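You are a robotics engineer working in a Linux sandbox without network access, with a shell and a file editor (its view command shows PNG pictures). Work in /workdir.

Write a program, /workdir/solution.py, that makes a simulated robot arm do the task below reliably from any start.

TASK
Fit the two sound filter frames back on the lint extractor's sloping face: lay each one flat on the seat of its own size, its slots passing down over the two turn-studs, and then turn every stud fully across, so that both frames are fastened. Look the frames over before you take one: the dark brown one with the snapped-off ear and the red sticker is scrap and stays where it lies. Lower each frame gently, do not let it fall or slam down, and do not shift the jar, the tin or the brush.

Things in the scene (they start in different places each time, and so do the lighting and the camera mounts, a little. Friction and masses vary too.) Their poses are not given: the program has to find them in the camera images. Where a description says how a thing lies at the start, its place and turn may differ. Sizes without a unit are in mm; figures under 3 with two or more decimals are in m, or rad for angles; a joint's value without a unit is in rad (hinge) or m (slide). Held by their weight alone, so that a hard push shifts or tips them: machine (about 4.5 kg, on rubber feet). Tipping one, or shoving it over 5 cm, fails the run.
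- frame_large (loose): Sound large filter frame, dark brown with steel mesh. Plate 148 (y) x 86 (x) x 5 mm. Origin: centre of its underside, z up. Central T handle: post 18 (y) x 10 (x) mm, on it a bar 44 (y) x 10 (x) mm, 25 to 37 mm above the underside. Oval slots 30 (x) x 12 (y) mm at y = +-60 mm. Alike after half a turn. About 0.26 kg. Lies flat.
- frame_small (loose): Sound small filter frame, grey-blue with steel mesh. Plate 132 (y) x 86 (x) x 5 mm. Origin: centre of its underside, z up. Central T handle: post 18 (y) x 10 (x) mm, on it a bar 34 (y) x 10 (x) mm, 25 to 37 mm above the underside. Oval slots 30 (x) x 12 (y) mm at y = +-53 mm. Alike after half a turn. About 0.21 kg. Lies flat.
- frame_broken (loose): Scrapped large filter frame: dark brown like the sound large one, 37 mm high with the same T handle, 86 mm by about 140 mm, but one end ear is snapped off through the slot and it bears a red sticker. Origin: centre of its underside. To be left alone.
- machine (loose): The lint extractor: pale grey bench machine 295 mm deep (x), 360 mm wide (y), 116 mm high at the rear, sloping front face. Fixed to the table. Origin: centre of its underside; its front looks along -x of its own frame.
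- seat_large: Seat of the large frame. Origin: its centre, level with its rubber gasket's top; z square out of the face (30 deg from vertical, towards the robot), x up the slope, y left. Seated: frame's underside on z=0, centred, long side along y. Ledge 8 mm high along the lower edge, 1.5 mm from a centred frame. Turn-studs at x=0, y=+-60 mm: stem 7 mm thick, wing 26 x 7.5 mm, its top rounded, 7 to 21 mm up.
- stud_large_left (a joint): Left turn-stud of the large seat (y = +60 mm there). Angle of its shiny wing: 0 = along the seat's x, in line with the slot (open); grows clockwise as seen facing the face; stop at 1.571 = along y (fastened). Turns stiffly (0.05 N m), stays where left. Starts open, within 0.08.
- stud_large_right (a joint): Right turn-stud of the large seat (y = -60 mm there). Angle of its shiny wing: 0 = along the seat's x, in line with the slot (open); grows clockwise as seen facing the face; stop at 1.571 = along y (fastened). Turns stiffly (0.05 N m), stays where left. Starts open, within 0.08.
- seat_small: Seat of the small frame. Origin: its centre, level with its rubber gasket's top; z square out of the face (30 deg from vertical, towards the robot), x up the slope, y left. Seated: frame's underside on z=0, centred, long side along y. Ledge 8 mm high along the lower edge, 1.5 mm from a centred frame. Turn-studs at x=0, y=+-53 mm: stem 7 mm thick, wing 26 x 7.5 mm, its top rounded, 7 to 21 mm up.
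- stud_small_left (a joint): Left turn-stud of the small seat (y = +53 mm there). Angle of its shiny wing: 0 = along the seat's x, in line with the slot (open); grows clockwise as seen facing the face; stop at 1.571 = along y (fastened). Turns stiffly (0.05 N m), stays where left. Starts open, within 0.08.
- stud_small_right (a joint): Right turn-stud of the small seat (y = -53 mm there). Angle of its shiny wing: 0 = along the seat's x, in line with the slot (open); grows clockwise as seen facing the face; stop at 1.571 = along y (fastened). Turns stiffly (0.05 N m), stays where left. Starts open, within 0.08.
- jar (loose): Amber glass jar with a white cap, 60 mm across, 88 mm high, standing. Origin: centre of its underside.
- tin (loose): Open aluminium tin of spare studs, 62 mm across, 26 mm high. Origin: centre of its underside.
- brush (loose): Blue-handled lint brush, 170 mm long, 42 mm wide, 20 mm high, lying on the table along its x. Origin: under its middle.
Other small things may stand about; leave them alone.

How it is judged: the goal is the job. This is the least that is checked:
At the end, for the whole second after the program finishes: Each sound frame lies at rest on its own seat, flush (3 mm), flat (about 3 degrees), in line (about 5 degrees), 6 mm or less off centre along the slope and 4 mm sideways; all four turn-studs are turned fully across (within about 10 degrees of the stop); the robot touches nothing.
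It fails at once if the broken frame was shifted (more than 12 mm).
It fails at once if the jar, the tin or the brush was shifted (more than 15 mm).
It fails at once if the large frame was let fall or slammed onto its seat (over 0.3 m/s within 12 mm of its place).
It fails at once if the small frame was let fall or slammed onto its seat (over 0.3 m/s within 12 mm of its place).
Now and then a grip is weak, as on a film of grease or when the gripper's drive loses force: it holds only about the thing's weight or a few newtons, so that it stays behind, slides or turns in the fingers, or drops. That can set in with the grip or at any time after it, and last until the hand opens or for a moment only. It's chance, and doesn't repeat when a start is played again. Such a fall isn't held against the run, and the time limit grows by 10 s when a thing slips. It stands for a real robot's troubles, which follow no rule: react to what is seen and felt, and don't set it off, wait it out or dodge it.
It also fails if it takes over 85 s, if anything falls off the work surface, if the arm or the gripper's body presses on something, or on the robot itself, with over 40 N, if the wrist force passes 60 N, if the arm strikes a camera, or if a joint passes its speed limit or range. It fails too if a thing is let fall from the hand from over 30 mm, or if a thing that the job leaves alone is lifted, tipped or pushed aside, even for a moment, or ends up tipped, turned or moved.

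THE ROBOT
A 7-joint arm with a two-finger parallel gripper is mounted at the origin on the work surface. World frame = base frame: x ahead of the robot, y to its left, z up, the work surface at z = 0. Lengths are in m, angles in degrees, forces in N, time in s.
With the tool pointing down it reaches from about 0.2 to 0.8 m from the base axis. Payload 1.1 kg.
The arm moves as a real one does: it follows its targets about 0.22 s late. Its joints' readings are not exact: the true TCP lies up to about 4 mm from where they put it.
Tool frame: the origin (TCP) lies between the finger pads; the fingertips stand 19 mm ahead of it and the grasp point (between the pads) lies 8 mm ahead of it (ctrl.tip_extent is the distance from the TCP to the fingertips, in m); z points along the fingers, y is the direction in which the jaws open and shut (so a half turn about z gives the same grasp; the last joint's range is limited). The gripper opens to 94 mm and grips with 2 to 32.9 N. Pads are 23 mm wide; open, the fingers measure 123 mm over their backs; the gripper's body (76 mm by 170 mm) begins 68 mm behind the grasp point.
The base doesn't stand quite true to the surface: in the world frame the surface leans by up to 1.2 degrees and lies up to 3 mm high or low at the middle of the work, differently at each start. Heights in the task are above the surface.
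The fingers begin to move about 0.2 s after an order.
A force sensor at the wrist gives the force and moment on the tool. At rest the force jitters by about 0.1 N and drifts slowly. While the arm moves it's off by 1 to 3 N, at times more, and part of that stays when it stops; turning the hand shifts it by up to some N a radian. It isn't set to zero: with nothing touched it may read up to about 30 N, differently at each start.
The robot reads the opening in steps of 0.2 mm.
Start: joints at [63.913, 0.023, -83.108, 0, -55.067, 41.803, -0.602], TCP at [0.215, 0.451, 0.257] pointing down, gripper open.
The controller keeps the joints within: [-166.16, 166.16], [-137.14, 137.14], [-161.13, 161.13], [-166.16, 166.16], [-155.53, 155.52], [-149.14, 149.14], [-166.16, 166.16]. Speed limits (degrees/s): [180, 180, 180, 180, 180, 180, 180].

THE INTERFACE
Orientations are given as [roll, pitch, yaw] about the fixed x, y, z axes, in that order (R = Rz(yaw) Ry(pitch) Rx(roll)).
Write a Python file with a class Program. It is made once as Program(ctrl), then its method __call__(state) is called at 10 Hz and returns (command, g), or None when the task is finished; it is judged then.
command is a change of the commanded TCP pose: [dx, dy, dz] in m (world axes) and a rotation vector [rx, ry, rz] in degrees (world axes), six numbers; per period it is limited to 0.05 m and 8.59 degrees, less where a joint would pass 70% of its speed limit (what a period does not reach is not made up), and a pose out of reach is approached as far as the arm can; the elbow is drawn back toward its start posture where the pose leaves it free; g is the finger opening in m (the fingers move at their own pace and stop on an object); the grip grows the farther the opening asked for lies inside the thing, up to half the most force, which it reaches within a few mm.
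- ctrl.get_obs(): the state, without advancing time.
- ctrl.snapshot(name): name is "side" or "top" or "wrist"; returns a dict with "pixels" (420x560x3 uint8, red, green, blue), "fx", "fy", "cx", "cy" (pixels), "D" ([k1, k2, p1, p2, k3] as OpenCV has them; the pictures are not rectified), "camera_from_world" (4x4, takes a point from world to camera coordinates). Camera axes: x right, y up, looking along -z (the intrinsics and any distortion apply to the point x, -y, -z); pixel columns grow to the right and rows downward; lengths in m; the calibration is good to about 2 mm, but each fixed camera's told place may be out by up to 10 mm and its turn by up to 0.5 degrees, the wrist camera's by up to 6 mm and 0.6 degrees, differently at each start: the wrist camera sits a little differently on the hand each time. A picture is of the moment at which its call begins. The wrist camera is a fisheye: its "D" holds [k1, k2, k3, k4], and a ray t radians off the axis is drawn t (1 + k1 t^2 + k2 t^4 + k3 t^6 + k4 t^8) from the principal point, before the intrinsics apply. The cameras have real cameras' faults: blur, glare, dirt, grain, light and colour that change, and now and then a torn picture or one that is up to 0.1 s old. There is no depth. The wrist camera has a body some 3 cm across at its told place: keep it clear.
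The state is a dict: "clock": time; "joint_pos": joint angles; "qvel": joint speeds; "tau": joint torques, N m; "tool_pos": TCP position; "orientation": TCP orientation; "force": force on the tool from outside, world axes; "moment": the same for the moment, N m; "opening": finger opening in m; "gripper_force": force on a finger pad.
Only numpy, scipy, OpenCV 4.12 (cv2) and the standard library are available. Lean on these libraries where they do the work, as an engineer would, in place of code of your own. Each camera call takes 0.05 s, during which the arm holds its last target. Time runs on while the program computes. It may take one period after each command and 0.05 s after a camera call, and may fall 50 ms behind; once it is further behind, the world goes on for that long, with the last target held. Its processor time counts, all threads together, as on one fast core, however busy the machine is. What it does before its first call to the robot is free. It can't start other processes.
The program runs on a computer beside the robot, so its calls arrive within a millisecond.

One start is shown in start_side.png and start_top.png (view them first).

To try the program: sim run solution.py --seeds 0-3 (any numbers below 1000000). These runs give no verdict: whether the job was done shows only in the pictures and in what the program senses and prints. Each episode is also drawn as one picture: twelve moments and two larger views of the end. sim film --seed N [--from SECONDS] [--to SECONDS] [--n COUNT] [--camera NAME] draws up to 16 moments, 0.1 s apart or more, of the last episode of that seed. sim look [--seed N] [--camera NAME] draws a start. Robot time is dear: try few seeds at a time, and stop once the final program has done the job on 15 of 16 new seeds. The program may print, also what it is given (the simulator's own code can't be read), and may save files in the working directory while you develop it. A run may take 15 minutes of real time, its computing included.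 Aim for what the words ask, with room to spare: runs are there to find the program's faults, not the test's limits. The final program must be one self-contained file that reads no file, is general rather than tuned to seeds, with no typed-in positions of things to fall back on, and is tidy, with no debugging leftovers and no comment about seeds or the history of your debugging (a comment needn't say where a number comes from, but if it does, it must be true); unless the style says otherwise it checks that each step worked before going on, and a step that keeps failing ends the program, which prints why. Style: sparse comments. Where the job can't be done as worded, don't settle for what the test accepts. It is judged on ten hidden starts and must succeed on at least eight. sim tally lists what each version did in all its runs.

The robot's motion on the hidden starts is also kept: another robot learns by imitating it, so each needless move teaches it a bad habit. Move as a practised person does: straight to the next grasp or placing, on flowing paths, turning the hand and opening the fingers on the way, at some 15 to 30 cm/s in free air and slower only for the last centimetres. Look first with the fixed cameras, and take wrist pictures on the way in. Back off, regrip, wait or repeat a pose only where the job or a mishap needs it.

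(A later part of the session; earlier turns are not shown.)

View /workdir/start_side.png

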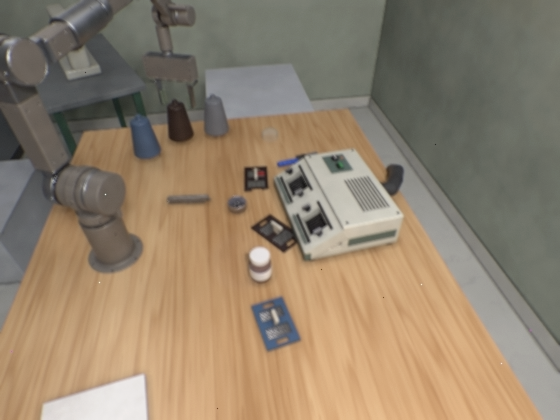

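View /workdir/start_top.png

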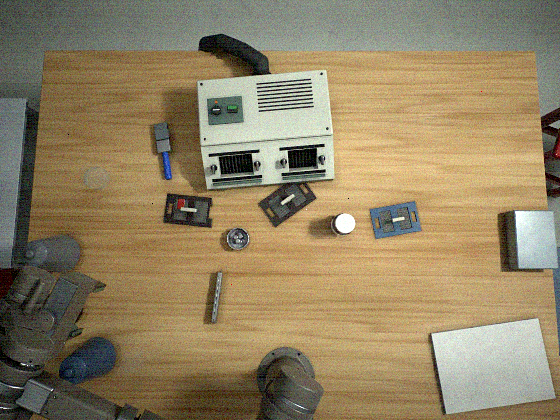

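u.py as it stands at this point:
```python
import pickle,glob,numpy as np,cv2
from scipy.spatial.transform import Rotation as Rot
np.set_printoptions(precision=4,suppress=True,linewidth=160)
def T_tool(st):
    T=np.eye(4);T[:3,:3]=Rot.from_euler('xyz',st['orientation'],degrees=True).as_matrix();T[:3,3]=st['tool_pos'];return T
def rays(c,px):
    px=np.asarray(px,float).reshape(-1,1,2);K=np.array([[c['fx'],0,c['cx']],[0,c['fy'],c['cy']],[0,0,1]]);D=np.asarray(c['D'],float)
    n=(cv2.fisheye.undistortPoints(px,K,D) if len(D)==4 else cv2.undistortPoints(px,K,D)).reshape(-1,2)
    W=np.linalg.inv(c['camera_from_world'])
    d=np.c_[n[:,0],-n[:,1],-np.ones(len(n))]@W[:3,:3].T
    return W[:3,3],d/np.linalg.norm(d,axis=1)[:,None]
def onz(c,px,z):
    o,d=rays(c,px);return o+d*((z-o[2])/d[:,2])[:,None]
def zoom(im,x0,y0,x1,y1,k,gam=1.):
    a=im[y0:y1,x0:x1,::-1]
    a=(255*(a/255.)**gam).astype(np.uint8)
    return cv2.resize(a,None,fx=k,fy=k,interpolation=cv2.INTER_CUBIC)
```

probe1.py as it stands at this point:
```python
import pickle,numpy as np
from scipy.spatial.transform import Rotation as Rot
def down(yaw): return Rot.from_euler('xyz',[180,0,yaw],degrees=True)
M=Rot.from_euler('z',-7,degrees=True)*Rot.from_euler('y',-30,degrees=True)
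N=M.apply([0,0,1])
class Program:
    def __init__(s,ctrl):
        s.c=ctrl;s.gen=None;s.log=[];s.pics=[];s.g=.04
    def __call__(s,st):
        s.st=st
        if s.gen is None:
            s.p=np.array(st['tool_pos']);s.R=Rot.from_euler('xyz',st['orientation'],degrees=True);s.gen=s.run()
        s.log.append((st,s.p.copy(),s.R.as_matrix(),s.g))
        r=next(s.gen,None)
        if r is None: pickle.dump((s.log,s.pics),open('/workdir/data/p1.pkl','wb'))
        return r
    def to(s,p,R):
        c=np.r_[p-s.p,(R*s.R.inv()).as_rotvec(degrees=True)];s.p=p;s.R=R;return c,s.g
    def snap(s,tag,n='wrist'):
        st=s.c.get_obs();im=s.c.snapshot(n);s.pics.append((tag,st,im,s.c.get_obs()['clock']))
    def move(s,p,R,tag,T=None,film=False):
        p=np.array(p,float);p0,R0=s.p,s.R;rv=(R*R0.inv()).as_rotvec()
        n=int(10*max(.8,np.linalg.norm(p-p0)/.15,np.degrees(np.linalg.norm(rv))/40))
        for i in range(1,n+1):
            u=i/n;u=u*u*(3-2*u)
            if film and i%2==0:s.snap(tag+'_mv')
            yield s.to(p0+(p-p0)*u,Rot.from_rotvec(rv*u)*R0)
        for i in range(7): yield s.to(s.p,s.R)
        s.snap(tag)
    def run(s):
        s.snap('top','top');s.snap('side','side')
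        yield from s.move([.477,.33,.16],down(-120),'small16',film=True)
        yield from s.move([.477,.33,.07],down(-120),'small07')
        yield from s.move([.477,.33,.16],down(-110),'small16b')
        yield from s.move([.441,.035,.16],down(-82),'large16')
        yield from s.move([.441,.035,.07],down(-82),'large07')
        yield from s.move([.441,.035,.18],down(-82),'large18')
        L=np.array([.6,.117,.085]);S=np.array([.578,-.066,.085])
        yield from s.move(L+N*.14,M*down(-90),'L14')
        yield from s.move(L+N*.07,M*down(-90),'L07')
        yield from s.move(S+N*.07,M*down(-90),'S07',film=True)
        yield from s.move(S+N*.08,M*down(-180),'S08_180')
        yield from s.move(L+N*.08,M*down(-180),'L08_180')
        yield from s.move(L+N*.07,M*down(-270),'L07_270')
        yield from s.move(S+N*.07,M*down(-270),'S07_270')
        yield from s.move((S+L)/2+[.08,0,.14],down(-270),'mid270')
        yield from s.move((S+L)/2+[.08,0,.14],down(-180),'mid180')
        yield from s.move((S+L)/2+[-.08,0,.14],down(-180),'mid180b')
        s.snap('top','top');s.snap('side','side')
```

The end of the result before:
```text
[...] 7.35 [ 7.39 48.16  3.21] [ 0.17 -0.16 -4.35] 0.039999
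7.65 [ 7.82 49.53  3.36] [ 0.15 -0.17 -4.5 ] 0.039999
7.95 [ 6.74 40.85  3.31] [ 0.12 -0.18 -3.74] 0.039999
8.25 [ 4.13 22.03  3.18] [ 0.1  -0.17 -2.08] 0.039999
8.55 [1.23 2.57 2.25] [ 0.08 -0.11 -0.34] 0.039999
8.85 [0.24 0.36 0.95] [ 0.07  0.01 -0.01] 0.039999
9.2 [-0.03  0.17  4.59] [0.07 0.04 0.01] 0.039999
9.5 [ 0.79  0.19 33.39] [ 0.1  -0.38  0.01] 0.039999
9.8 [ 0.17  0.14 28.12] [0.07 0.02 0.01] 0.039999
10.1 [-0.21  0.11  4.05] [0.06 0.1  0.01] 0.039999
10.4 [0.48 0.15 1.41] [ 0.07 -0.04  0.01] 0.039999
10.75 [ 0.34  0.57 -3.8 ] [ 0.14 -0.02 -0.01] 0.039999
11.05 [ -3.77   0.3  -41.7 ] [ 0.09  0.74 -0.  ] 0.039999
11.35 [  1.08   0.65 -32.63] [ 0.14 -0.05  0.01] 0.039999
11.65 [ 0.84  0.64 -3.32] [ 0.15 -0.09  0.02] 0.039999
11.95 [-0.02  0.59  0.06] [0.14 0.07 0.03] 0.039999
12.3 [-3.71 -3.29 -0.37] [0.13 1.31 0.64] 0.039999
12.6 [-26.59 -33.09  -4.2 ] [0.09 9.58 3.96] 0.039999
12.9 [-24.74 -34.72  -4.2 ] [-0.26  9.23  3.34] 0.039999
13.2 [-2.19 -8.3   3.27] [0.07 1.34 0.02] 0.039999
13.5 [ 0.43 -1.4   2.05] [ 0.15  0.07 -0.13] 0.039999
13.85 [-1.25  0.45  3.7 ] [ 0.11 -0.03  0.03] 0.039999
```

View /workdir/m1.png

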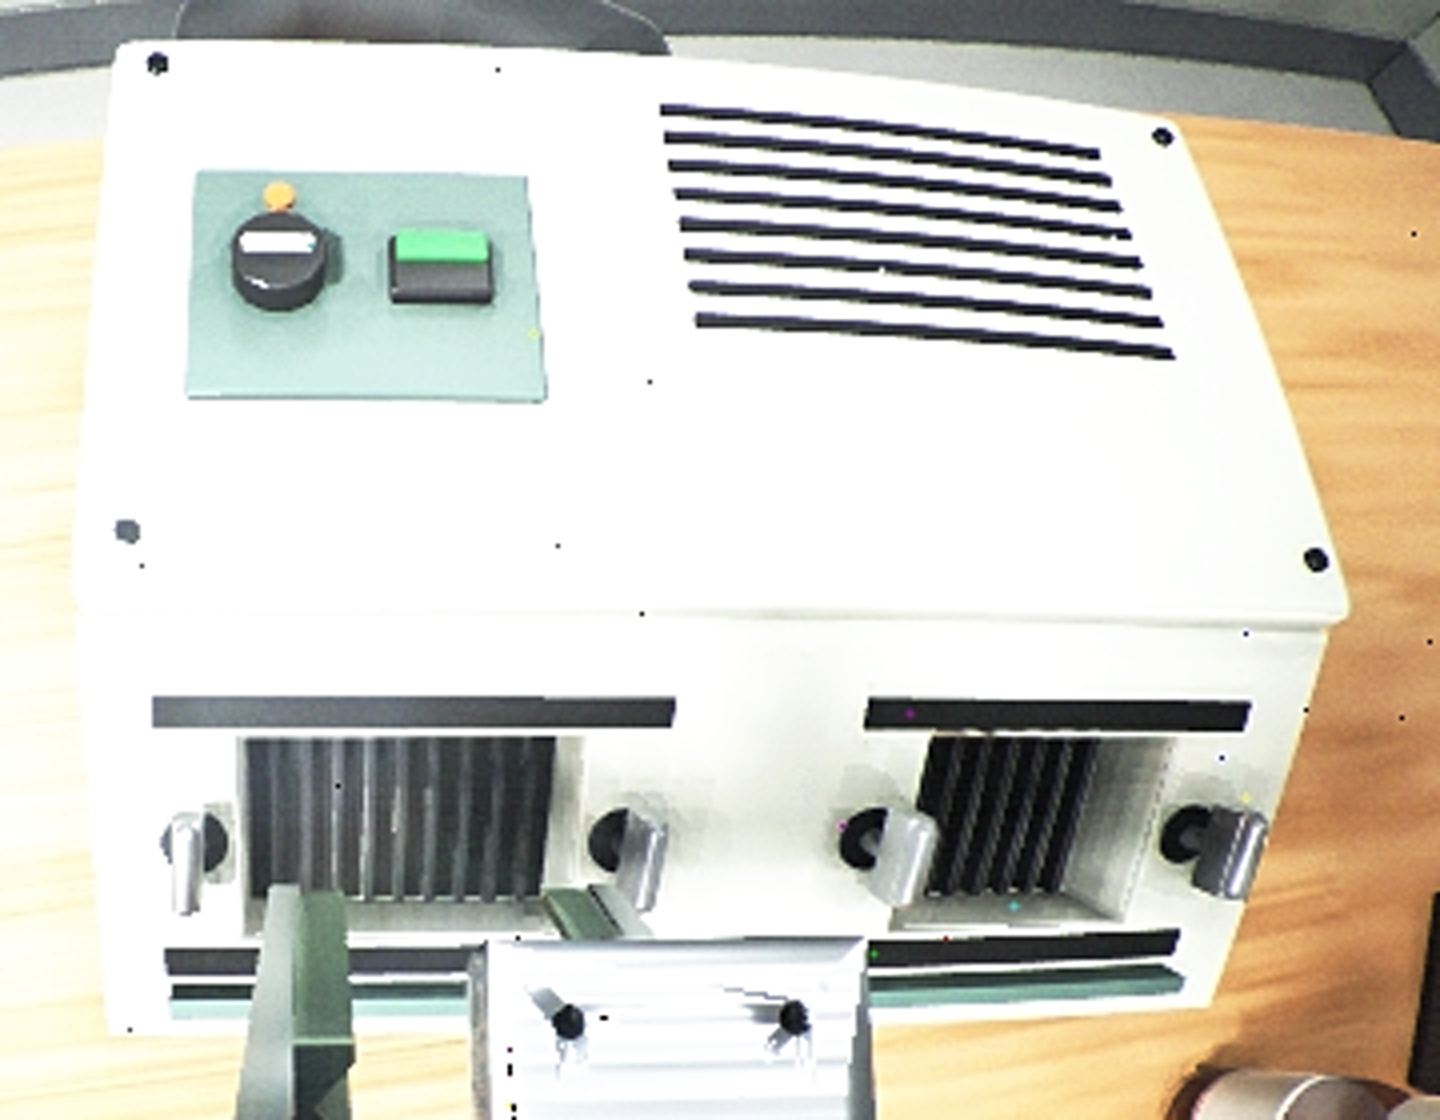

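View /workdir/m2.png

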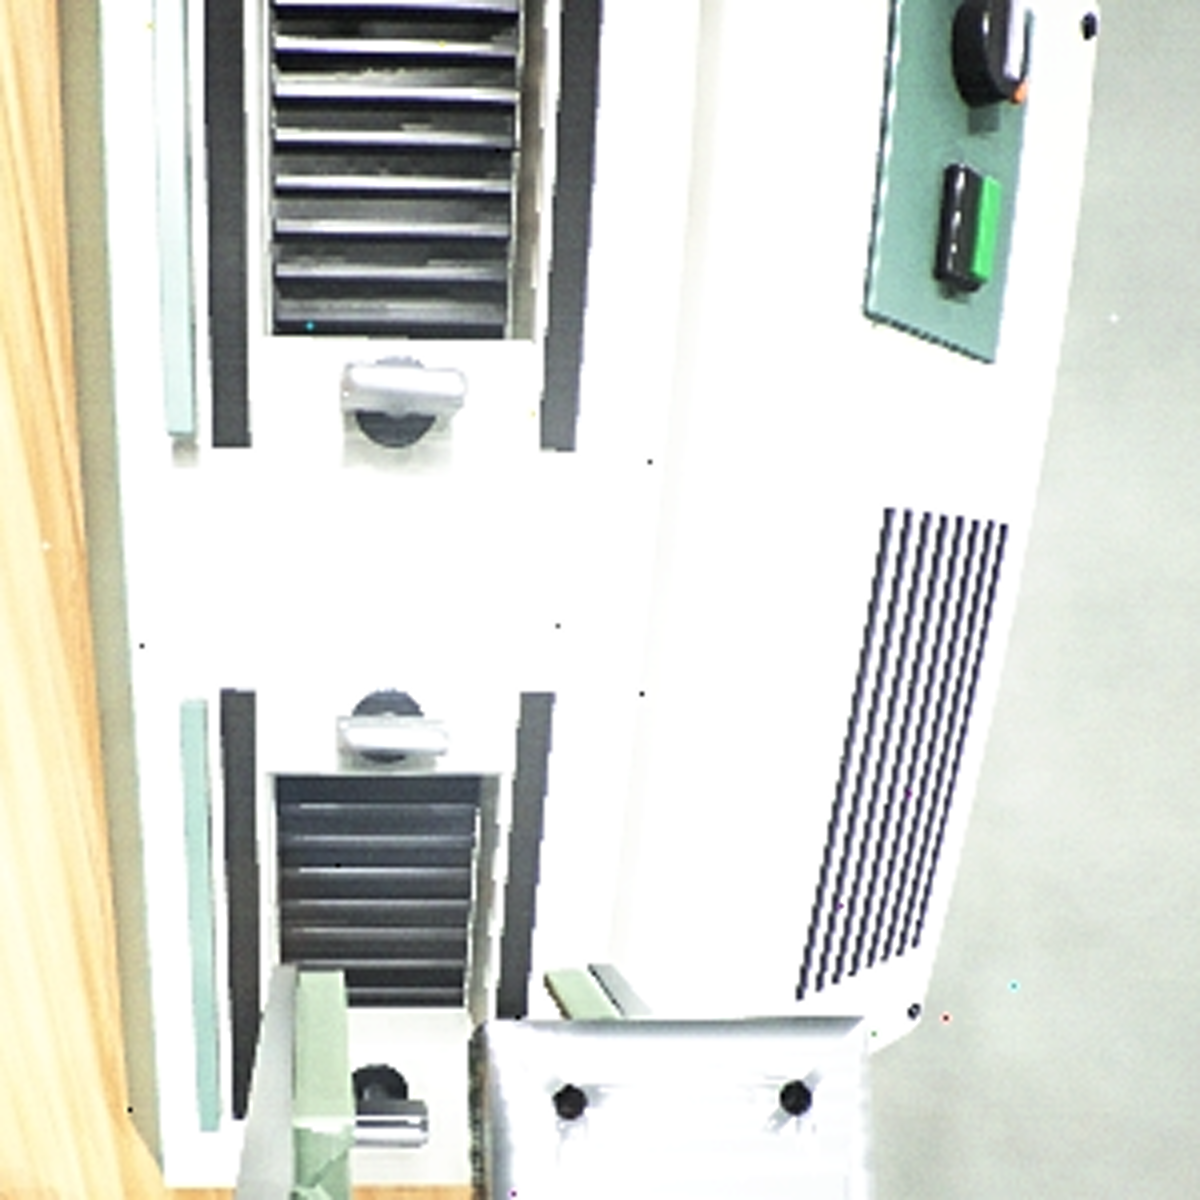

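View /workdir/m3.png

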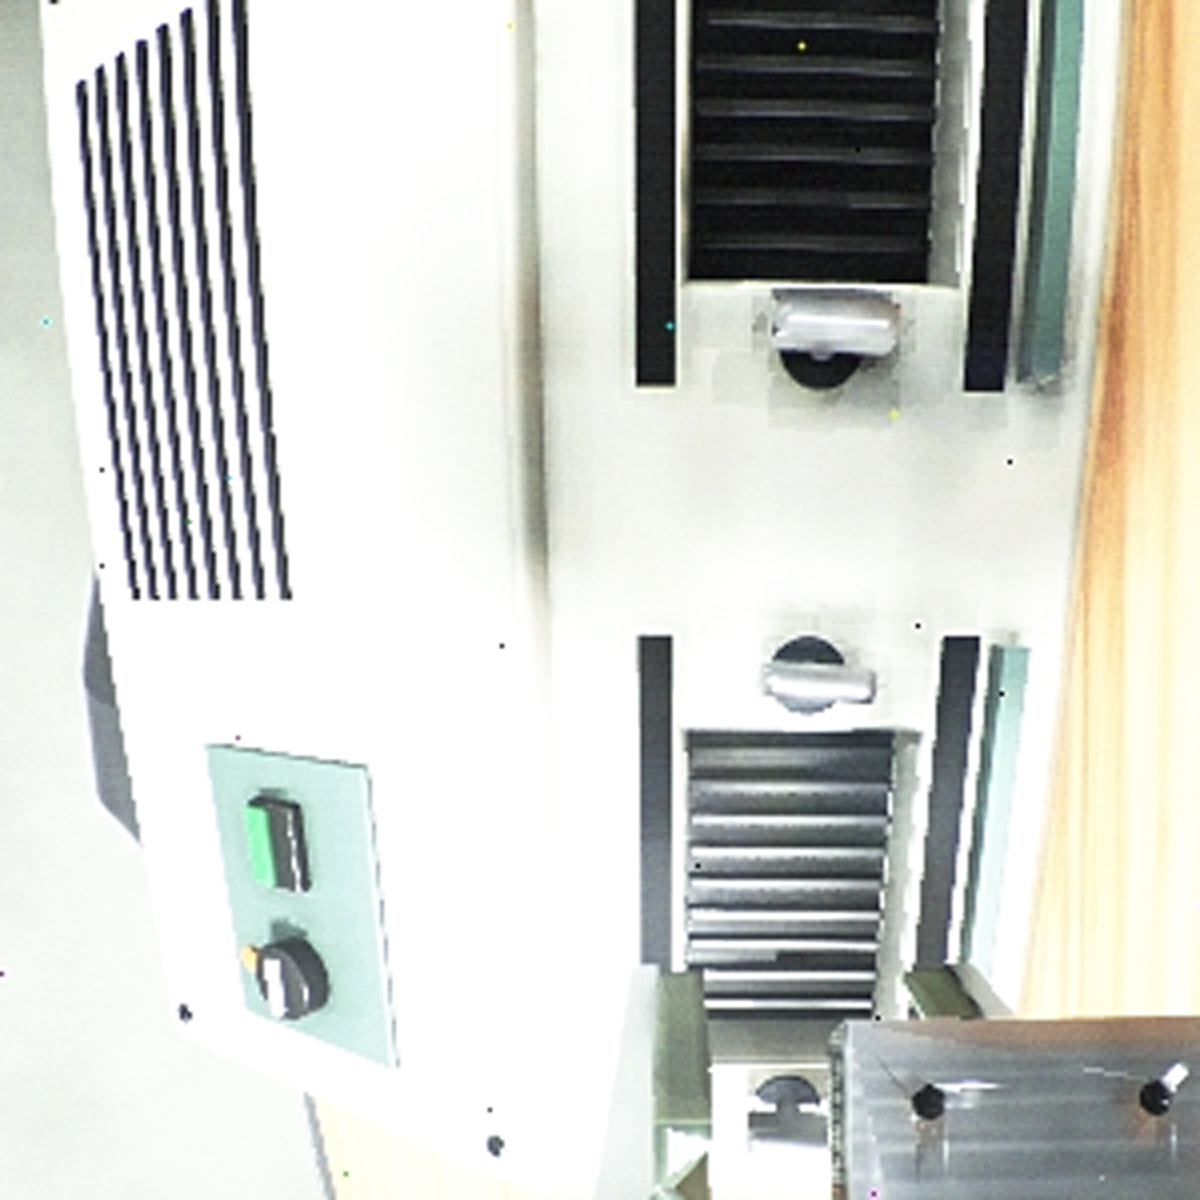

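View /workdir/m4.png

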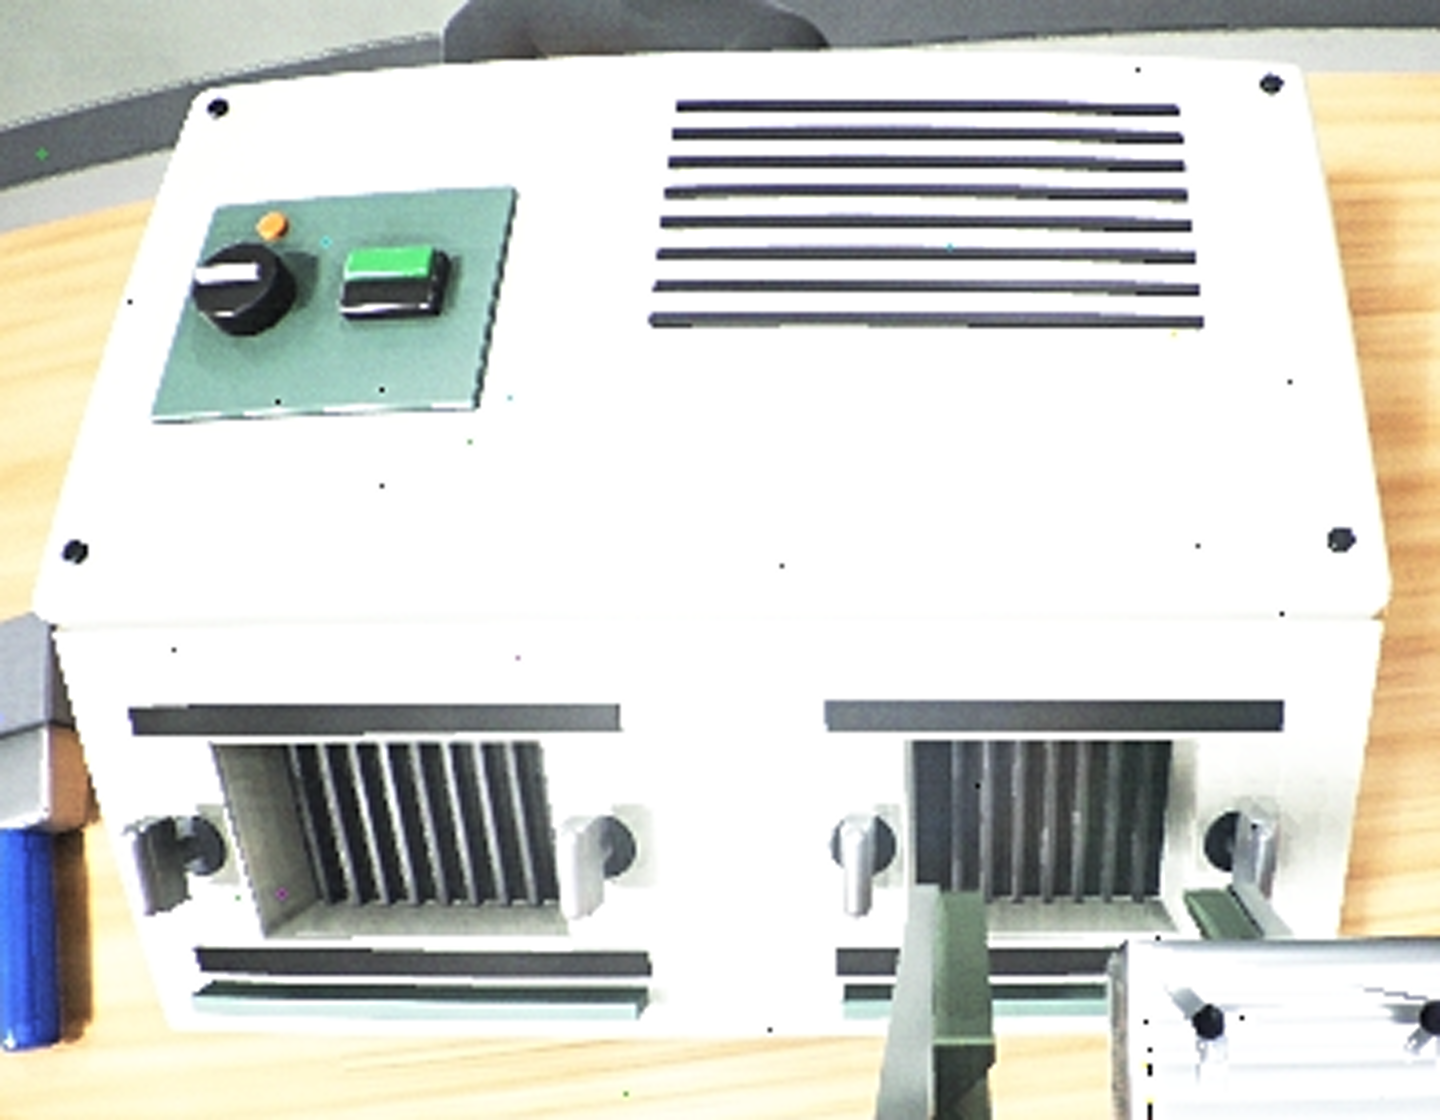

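```bash
cd /workdir; cat >> u.py <<'E'
def SE(v):
    T=np.eye(4);T[:3,:3]=Rot.from_rotvec(v[3:]).as_matrix();T[:3,3]=v[:3];return T
def projc(c,P):
    x,y,z=P[:,0],-P[:,1],-P[:,2];D=c['D']
    if len(D)==4:
        r=np.hypot(x,y)+1e-12;t=np.arctan2(r,z);k=t*(1+D[0]*t**2+D[1]*t**4+D[2]*t**6+D[3]*t**8)/r
        return np.c_[c['fx']*x*k+c['cx'],c['fy']*y*k+c['cy']]
    K=np.array([[c['fx'],0,c['cx']],[0,c['fy'],c['cy']],[0,0,1]])
    return cv2.projectPoints(np.c_[x,y,z],np.zeros(3),np.zeros(3),K,np.asarray(D,float))[0][:,0]
def ap(T,P): return P@T[:3,:3].T+T[:3,3]
inv=np.linalg.inv
E
cat > ba0.py <<'E'
from u import *
from scipy.optimize import least_squares
log,pics=pickle.load(open('data/p1.pkl','rb'))
C={28:((200,20),dict(LUol=(152,697),LUor=(676,698),LUil=(152,727),LUir=(672,727),SUol=(868,699),SUor=(1251,703),SUil=(864,730),SUir=(1245,730),LLil=(164,948),LLol=(166,975),SLir=(1179,928),SLor=(1175,953),sRL=(157,63),sRR=(1162,136),sFL=(127,531),sFR=(1316,560),vRL=(661,109),vRR=(1100,154),vFL=(696,320),vFR=(1174,354),pRL=(197,171),pRR=(527,177),pFL=(187,398),pFR=(546,402))),
27:((40,20),dict(LUol=(129,708),LUor=(619,705),LUil=(133,735),LUir=(620,731),SUol=(825,701),SUor=(1284,701),SUil=(826,730),SUir=(1283,730),LLil=(195,947),LLol=(200,970),LLir=(650,952),LLor=(651,976),SLil=(836,949),SLol=(837,974),sRL=(217,107),sRR=(1271,84),sFL=(75,551),sFR=(1341,540),vRL=(677,106),vRR=(1179,110),vFL=(650,320),vFR=(1203,322),pRL=(216,207),pRR=(516,188),pFL=(152,420),pFR=(478,409))),
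26:((200,0),dict(LLor=(213,447),LLir=(251,447),LUir=(541,450),LUor=(575,451),SLol=(220,689),SLil=(256,690),SUil=(521,692),SUol=(555,693),SLor=(233,1119),sRL=(1089,26),sRR=(914,1011),vFL=(888,508),vRL=(1004,524),vFR=(799,999),vRR=(916,948),pFR=(866,316),pRR=(994,362))),
29:((110,0),dict(SUol=(636,386),SUil=(676,386),SLil=(964,391),SLol=(1005,392),LUor=(639,636),LUir=(673,636),LLir=(943,637),LLor=(980,637),sRL=(184,1013),sFL=(496,1146),vRL=(137,600),vFL=(287,600),vRR=(81,81),pRR=(207,745),pFR=(370,767),pFL=(398,1067)))}
P0=dict(yL=90,yS=-95,hL=70,hS=62,gi=33,go=41,zt=32,zp=33,zs=33,sR=230,sF=70,sy=168,vR=215,vF=140,vL=20,vRt=-130,pR=190,pF=120,pL=150,pRt=60)
Ry=Rot.from_euler('y',30,degrees=True).as_matrix()
def pt(n,p):
    if n[0] in 'LS':
        y=p['y'+n[0]]+(1 if n[3]=='l' else -1)*p['h'+n[0]];x=p['g'+n[2]]*(1 if n[1]=='U' else -1);return np.array([x,y,0])/1e3
    k=n[0];x=p[k+n[1]]
    if k=='s':y=p['sy']*(1 if n[2]=='L' else -1)
    else:y=p[k+('L' if n[2]=='L' else 'Rt')]
    return Ry@np.array([x,y,p[{'s':'zs','v':'zt','p':'zp'}[k]]])/1e3
M0=np.eye(4);M0[:3,:3]=(Rot.from_euler('z',-7,degrees=True)*Rot.from_euler('y',-30,degrees=True)).as_matrix();M0[:3,3]=[.589,.025,.085]
K=list(P0)
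def res(v):
    p=dict(zip(K,v[:len(K)]));w=v[len(K):].reshape(-1,6);M=M0@SE(w[0]);r=[]
    for j,(i,(o,d)) in enumerate(C.items()):
        c=pics[i][2];X=np.array([pt(n,p) for n in d]);px=(np.array(list(d.values()))+.5)/4-.5+o
        r.append((projc(c,ap(SE(w[2+j])@SE(w[1])@c['camera_from_world']@M,X))-px).ravel()/.3)
        r.append(w[2+j]/np.repeat([.0003,.001],3))
    r.append(w[1]/np.repeat([.004,.006],3))
    return np.concatenate(r)
s=least_squares(res,np.r_[list(P0.values()),np.zeros(36)],x_scale='jac')
print(np.sqrt(np.mean(s.fun**2)));print(dict(zip(K,s.x.round(1).tolist())));print(s.x[len(K):].reshape(-1,6)*1e3)
print(M0@SE(s.x[len(K):][:6]))
cv2.imwrite('m1.png',np.vstack([np.hstack([zoom(pics[13][2]['pixels'],240,160,380,340,5,1.5),zoom(pics[16][2]['pixels'],240,140,380,320,5,1.5)]),zoom(pics[26][2]['pixels'],0,40,280,240,5,1.5)]))
D=[pickle.load(open(f,'rb'))['wrist']['pixels'] for f in sorted(glob.glob('data/s0_*'))]
cv2.imwrite('m2.png',np.vstack([zoom(d,150,220,490,350,5) for d in D]))
E
python3 ba0.py
```

View /workdir/m1.png

View /workdir/m2.png

```text
0.8314173486994149
{'yL': 91.9, 'yS': -94.2, 'hL': 69.6, 'hS': 62.0, 'gi': 32.8, 'go': 41.1, 'zt': 42.4, 'zp': 43.0, 'zs': 42.4, 'sR': 226.4, 'sF': 71.6, 'sy': 164.9, 'vR': 213.1, 'vF': 136.1, 'vL': 14.5, 'vRt': -134.9, 'pR': 183.0, 'pF': 109.1, 'pL': 151.2, 'pRt': 58.1}
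[[-6.5228 -0.1114 -2.0098 11.9253 -0.5425 -3.4683]
 [ 3.1308 -2.3031 -0.7171 -0.7003  8.4058  0.7342]
 [ 0.0037 -0.0005  0.0886 -0.3262 -0.419  -0.288 ]
 [-0.0493  0.0144  0.0223  0.2191  0.6947  0.4153]
 [ 0.0092 -0.0536 -0.0058 -0.143  -0.1861  0.3964]
 [ 0.0541  0.0267 -0.1091  0.2306  0.1439 -0.5033]]
[[ 0.8589  0.1189 -0.4982  0.5844]
 [-0.109   0.9928  0.0492  0.0255]
 [ 0.5004  0.0121  0.8657  0.08  ]
 [ 0.      0.      0.      1.    ]]
```

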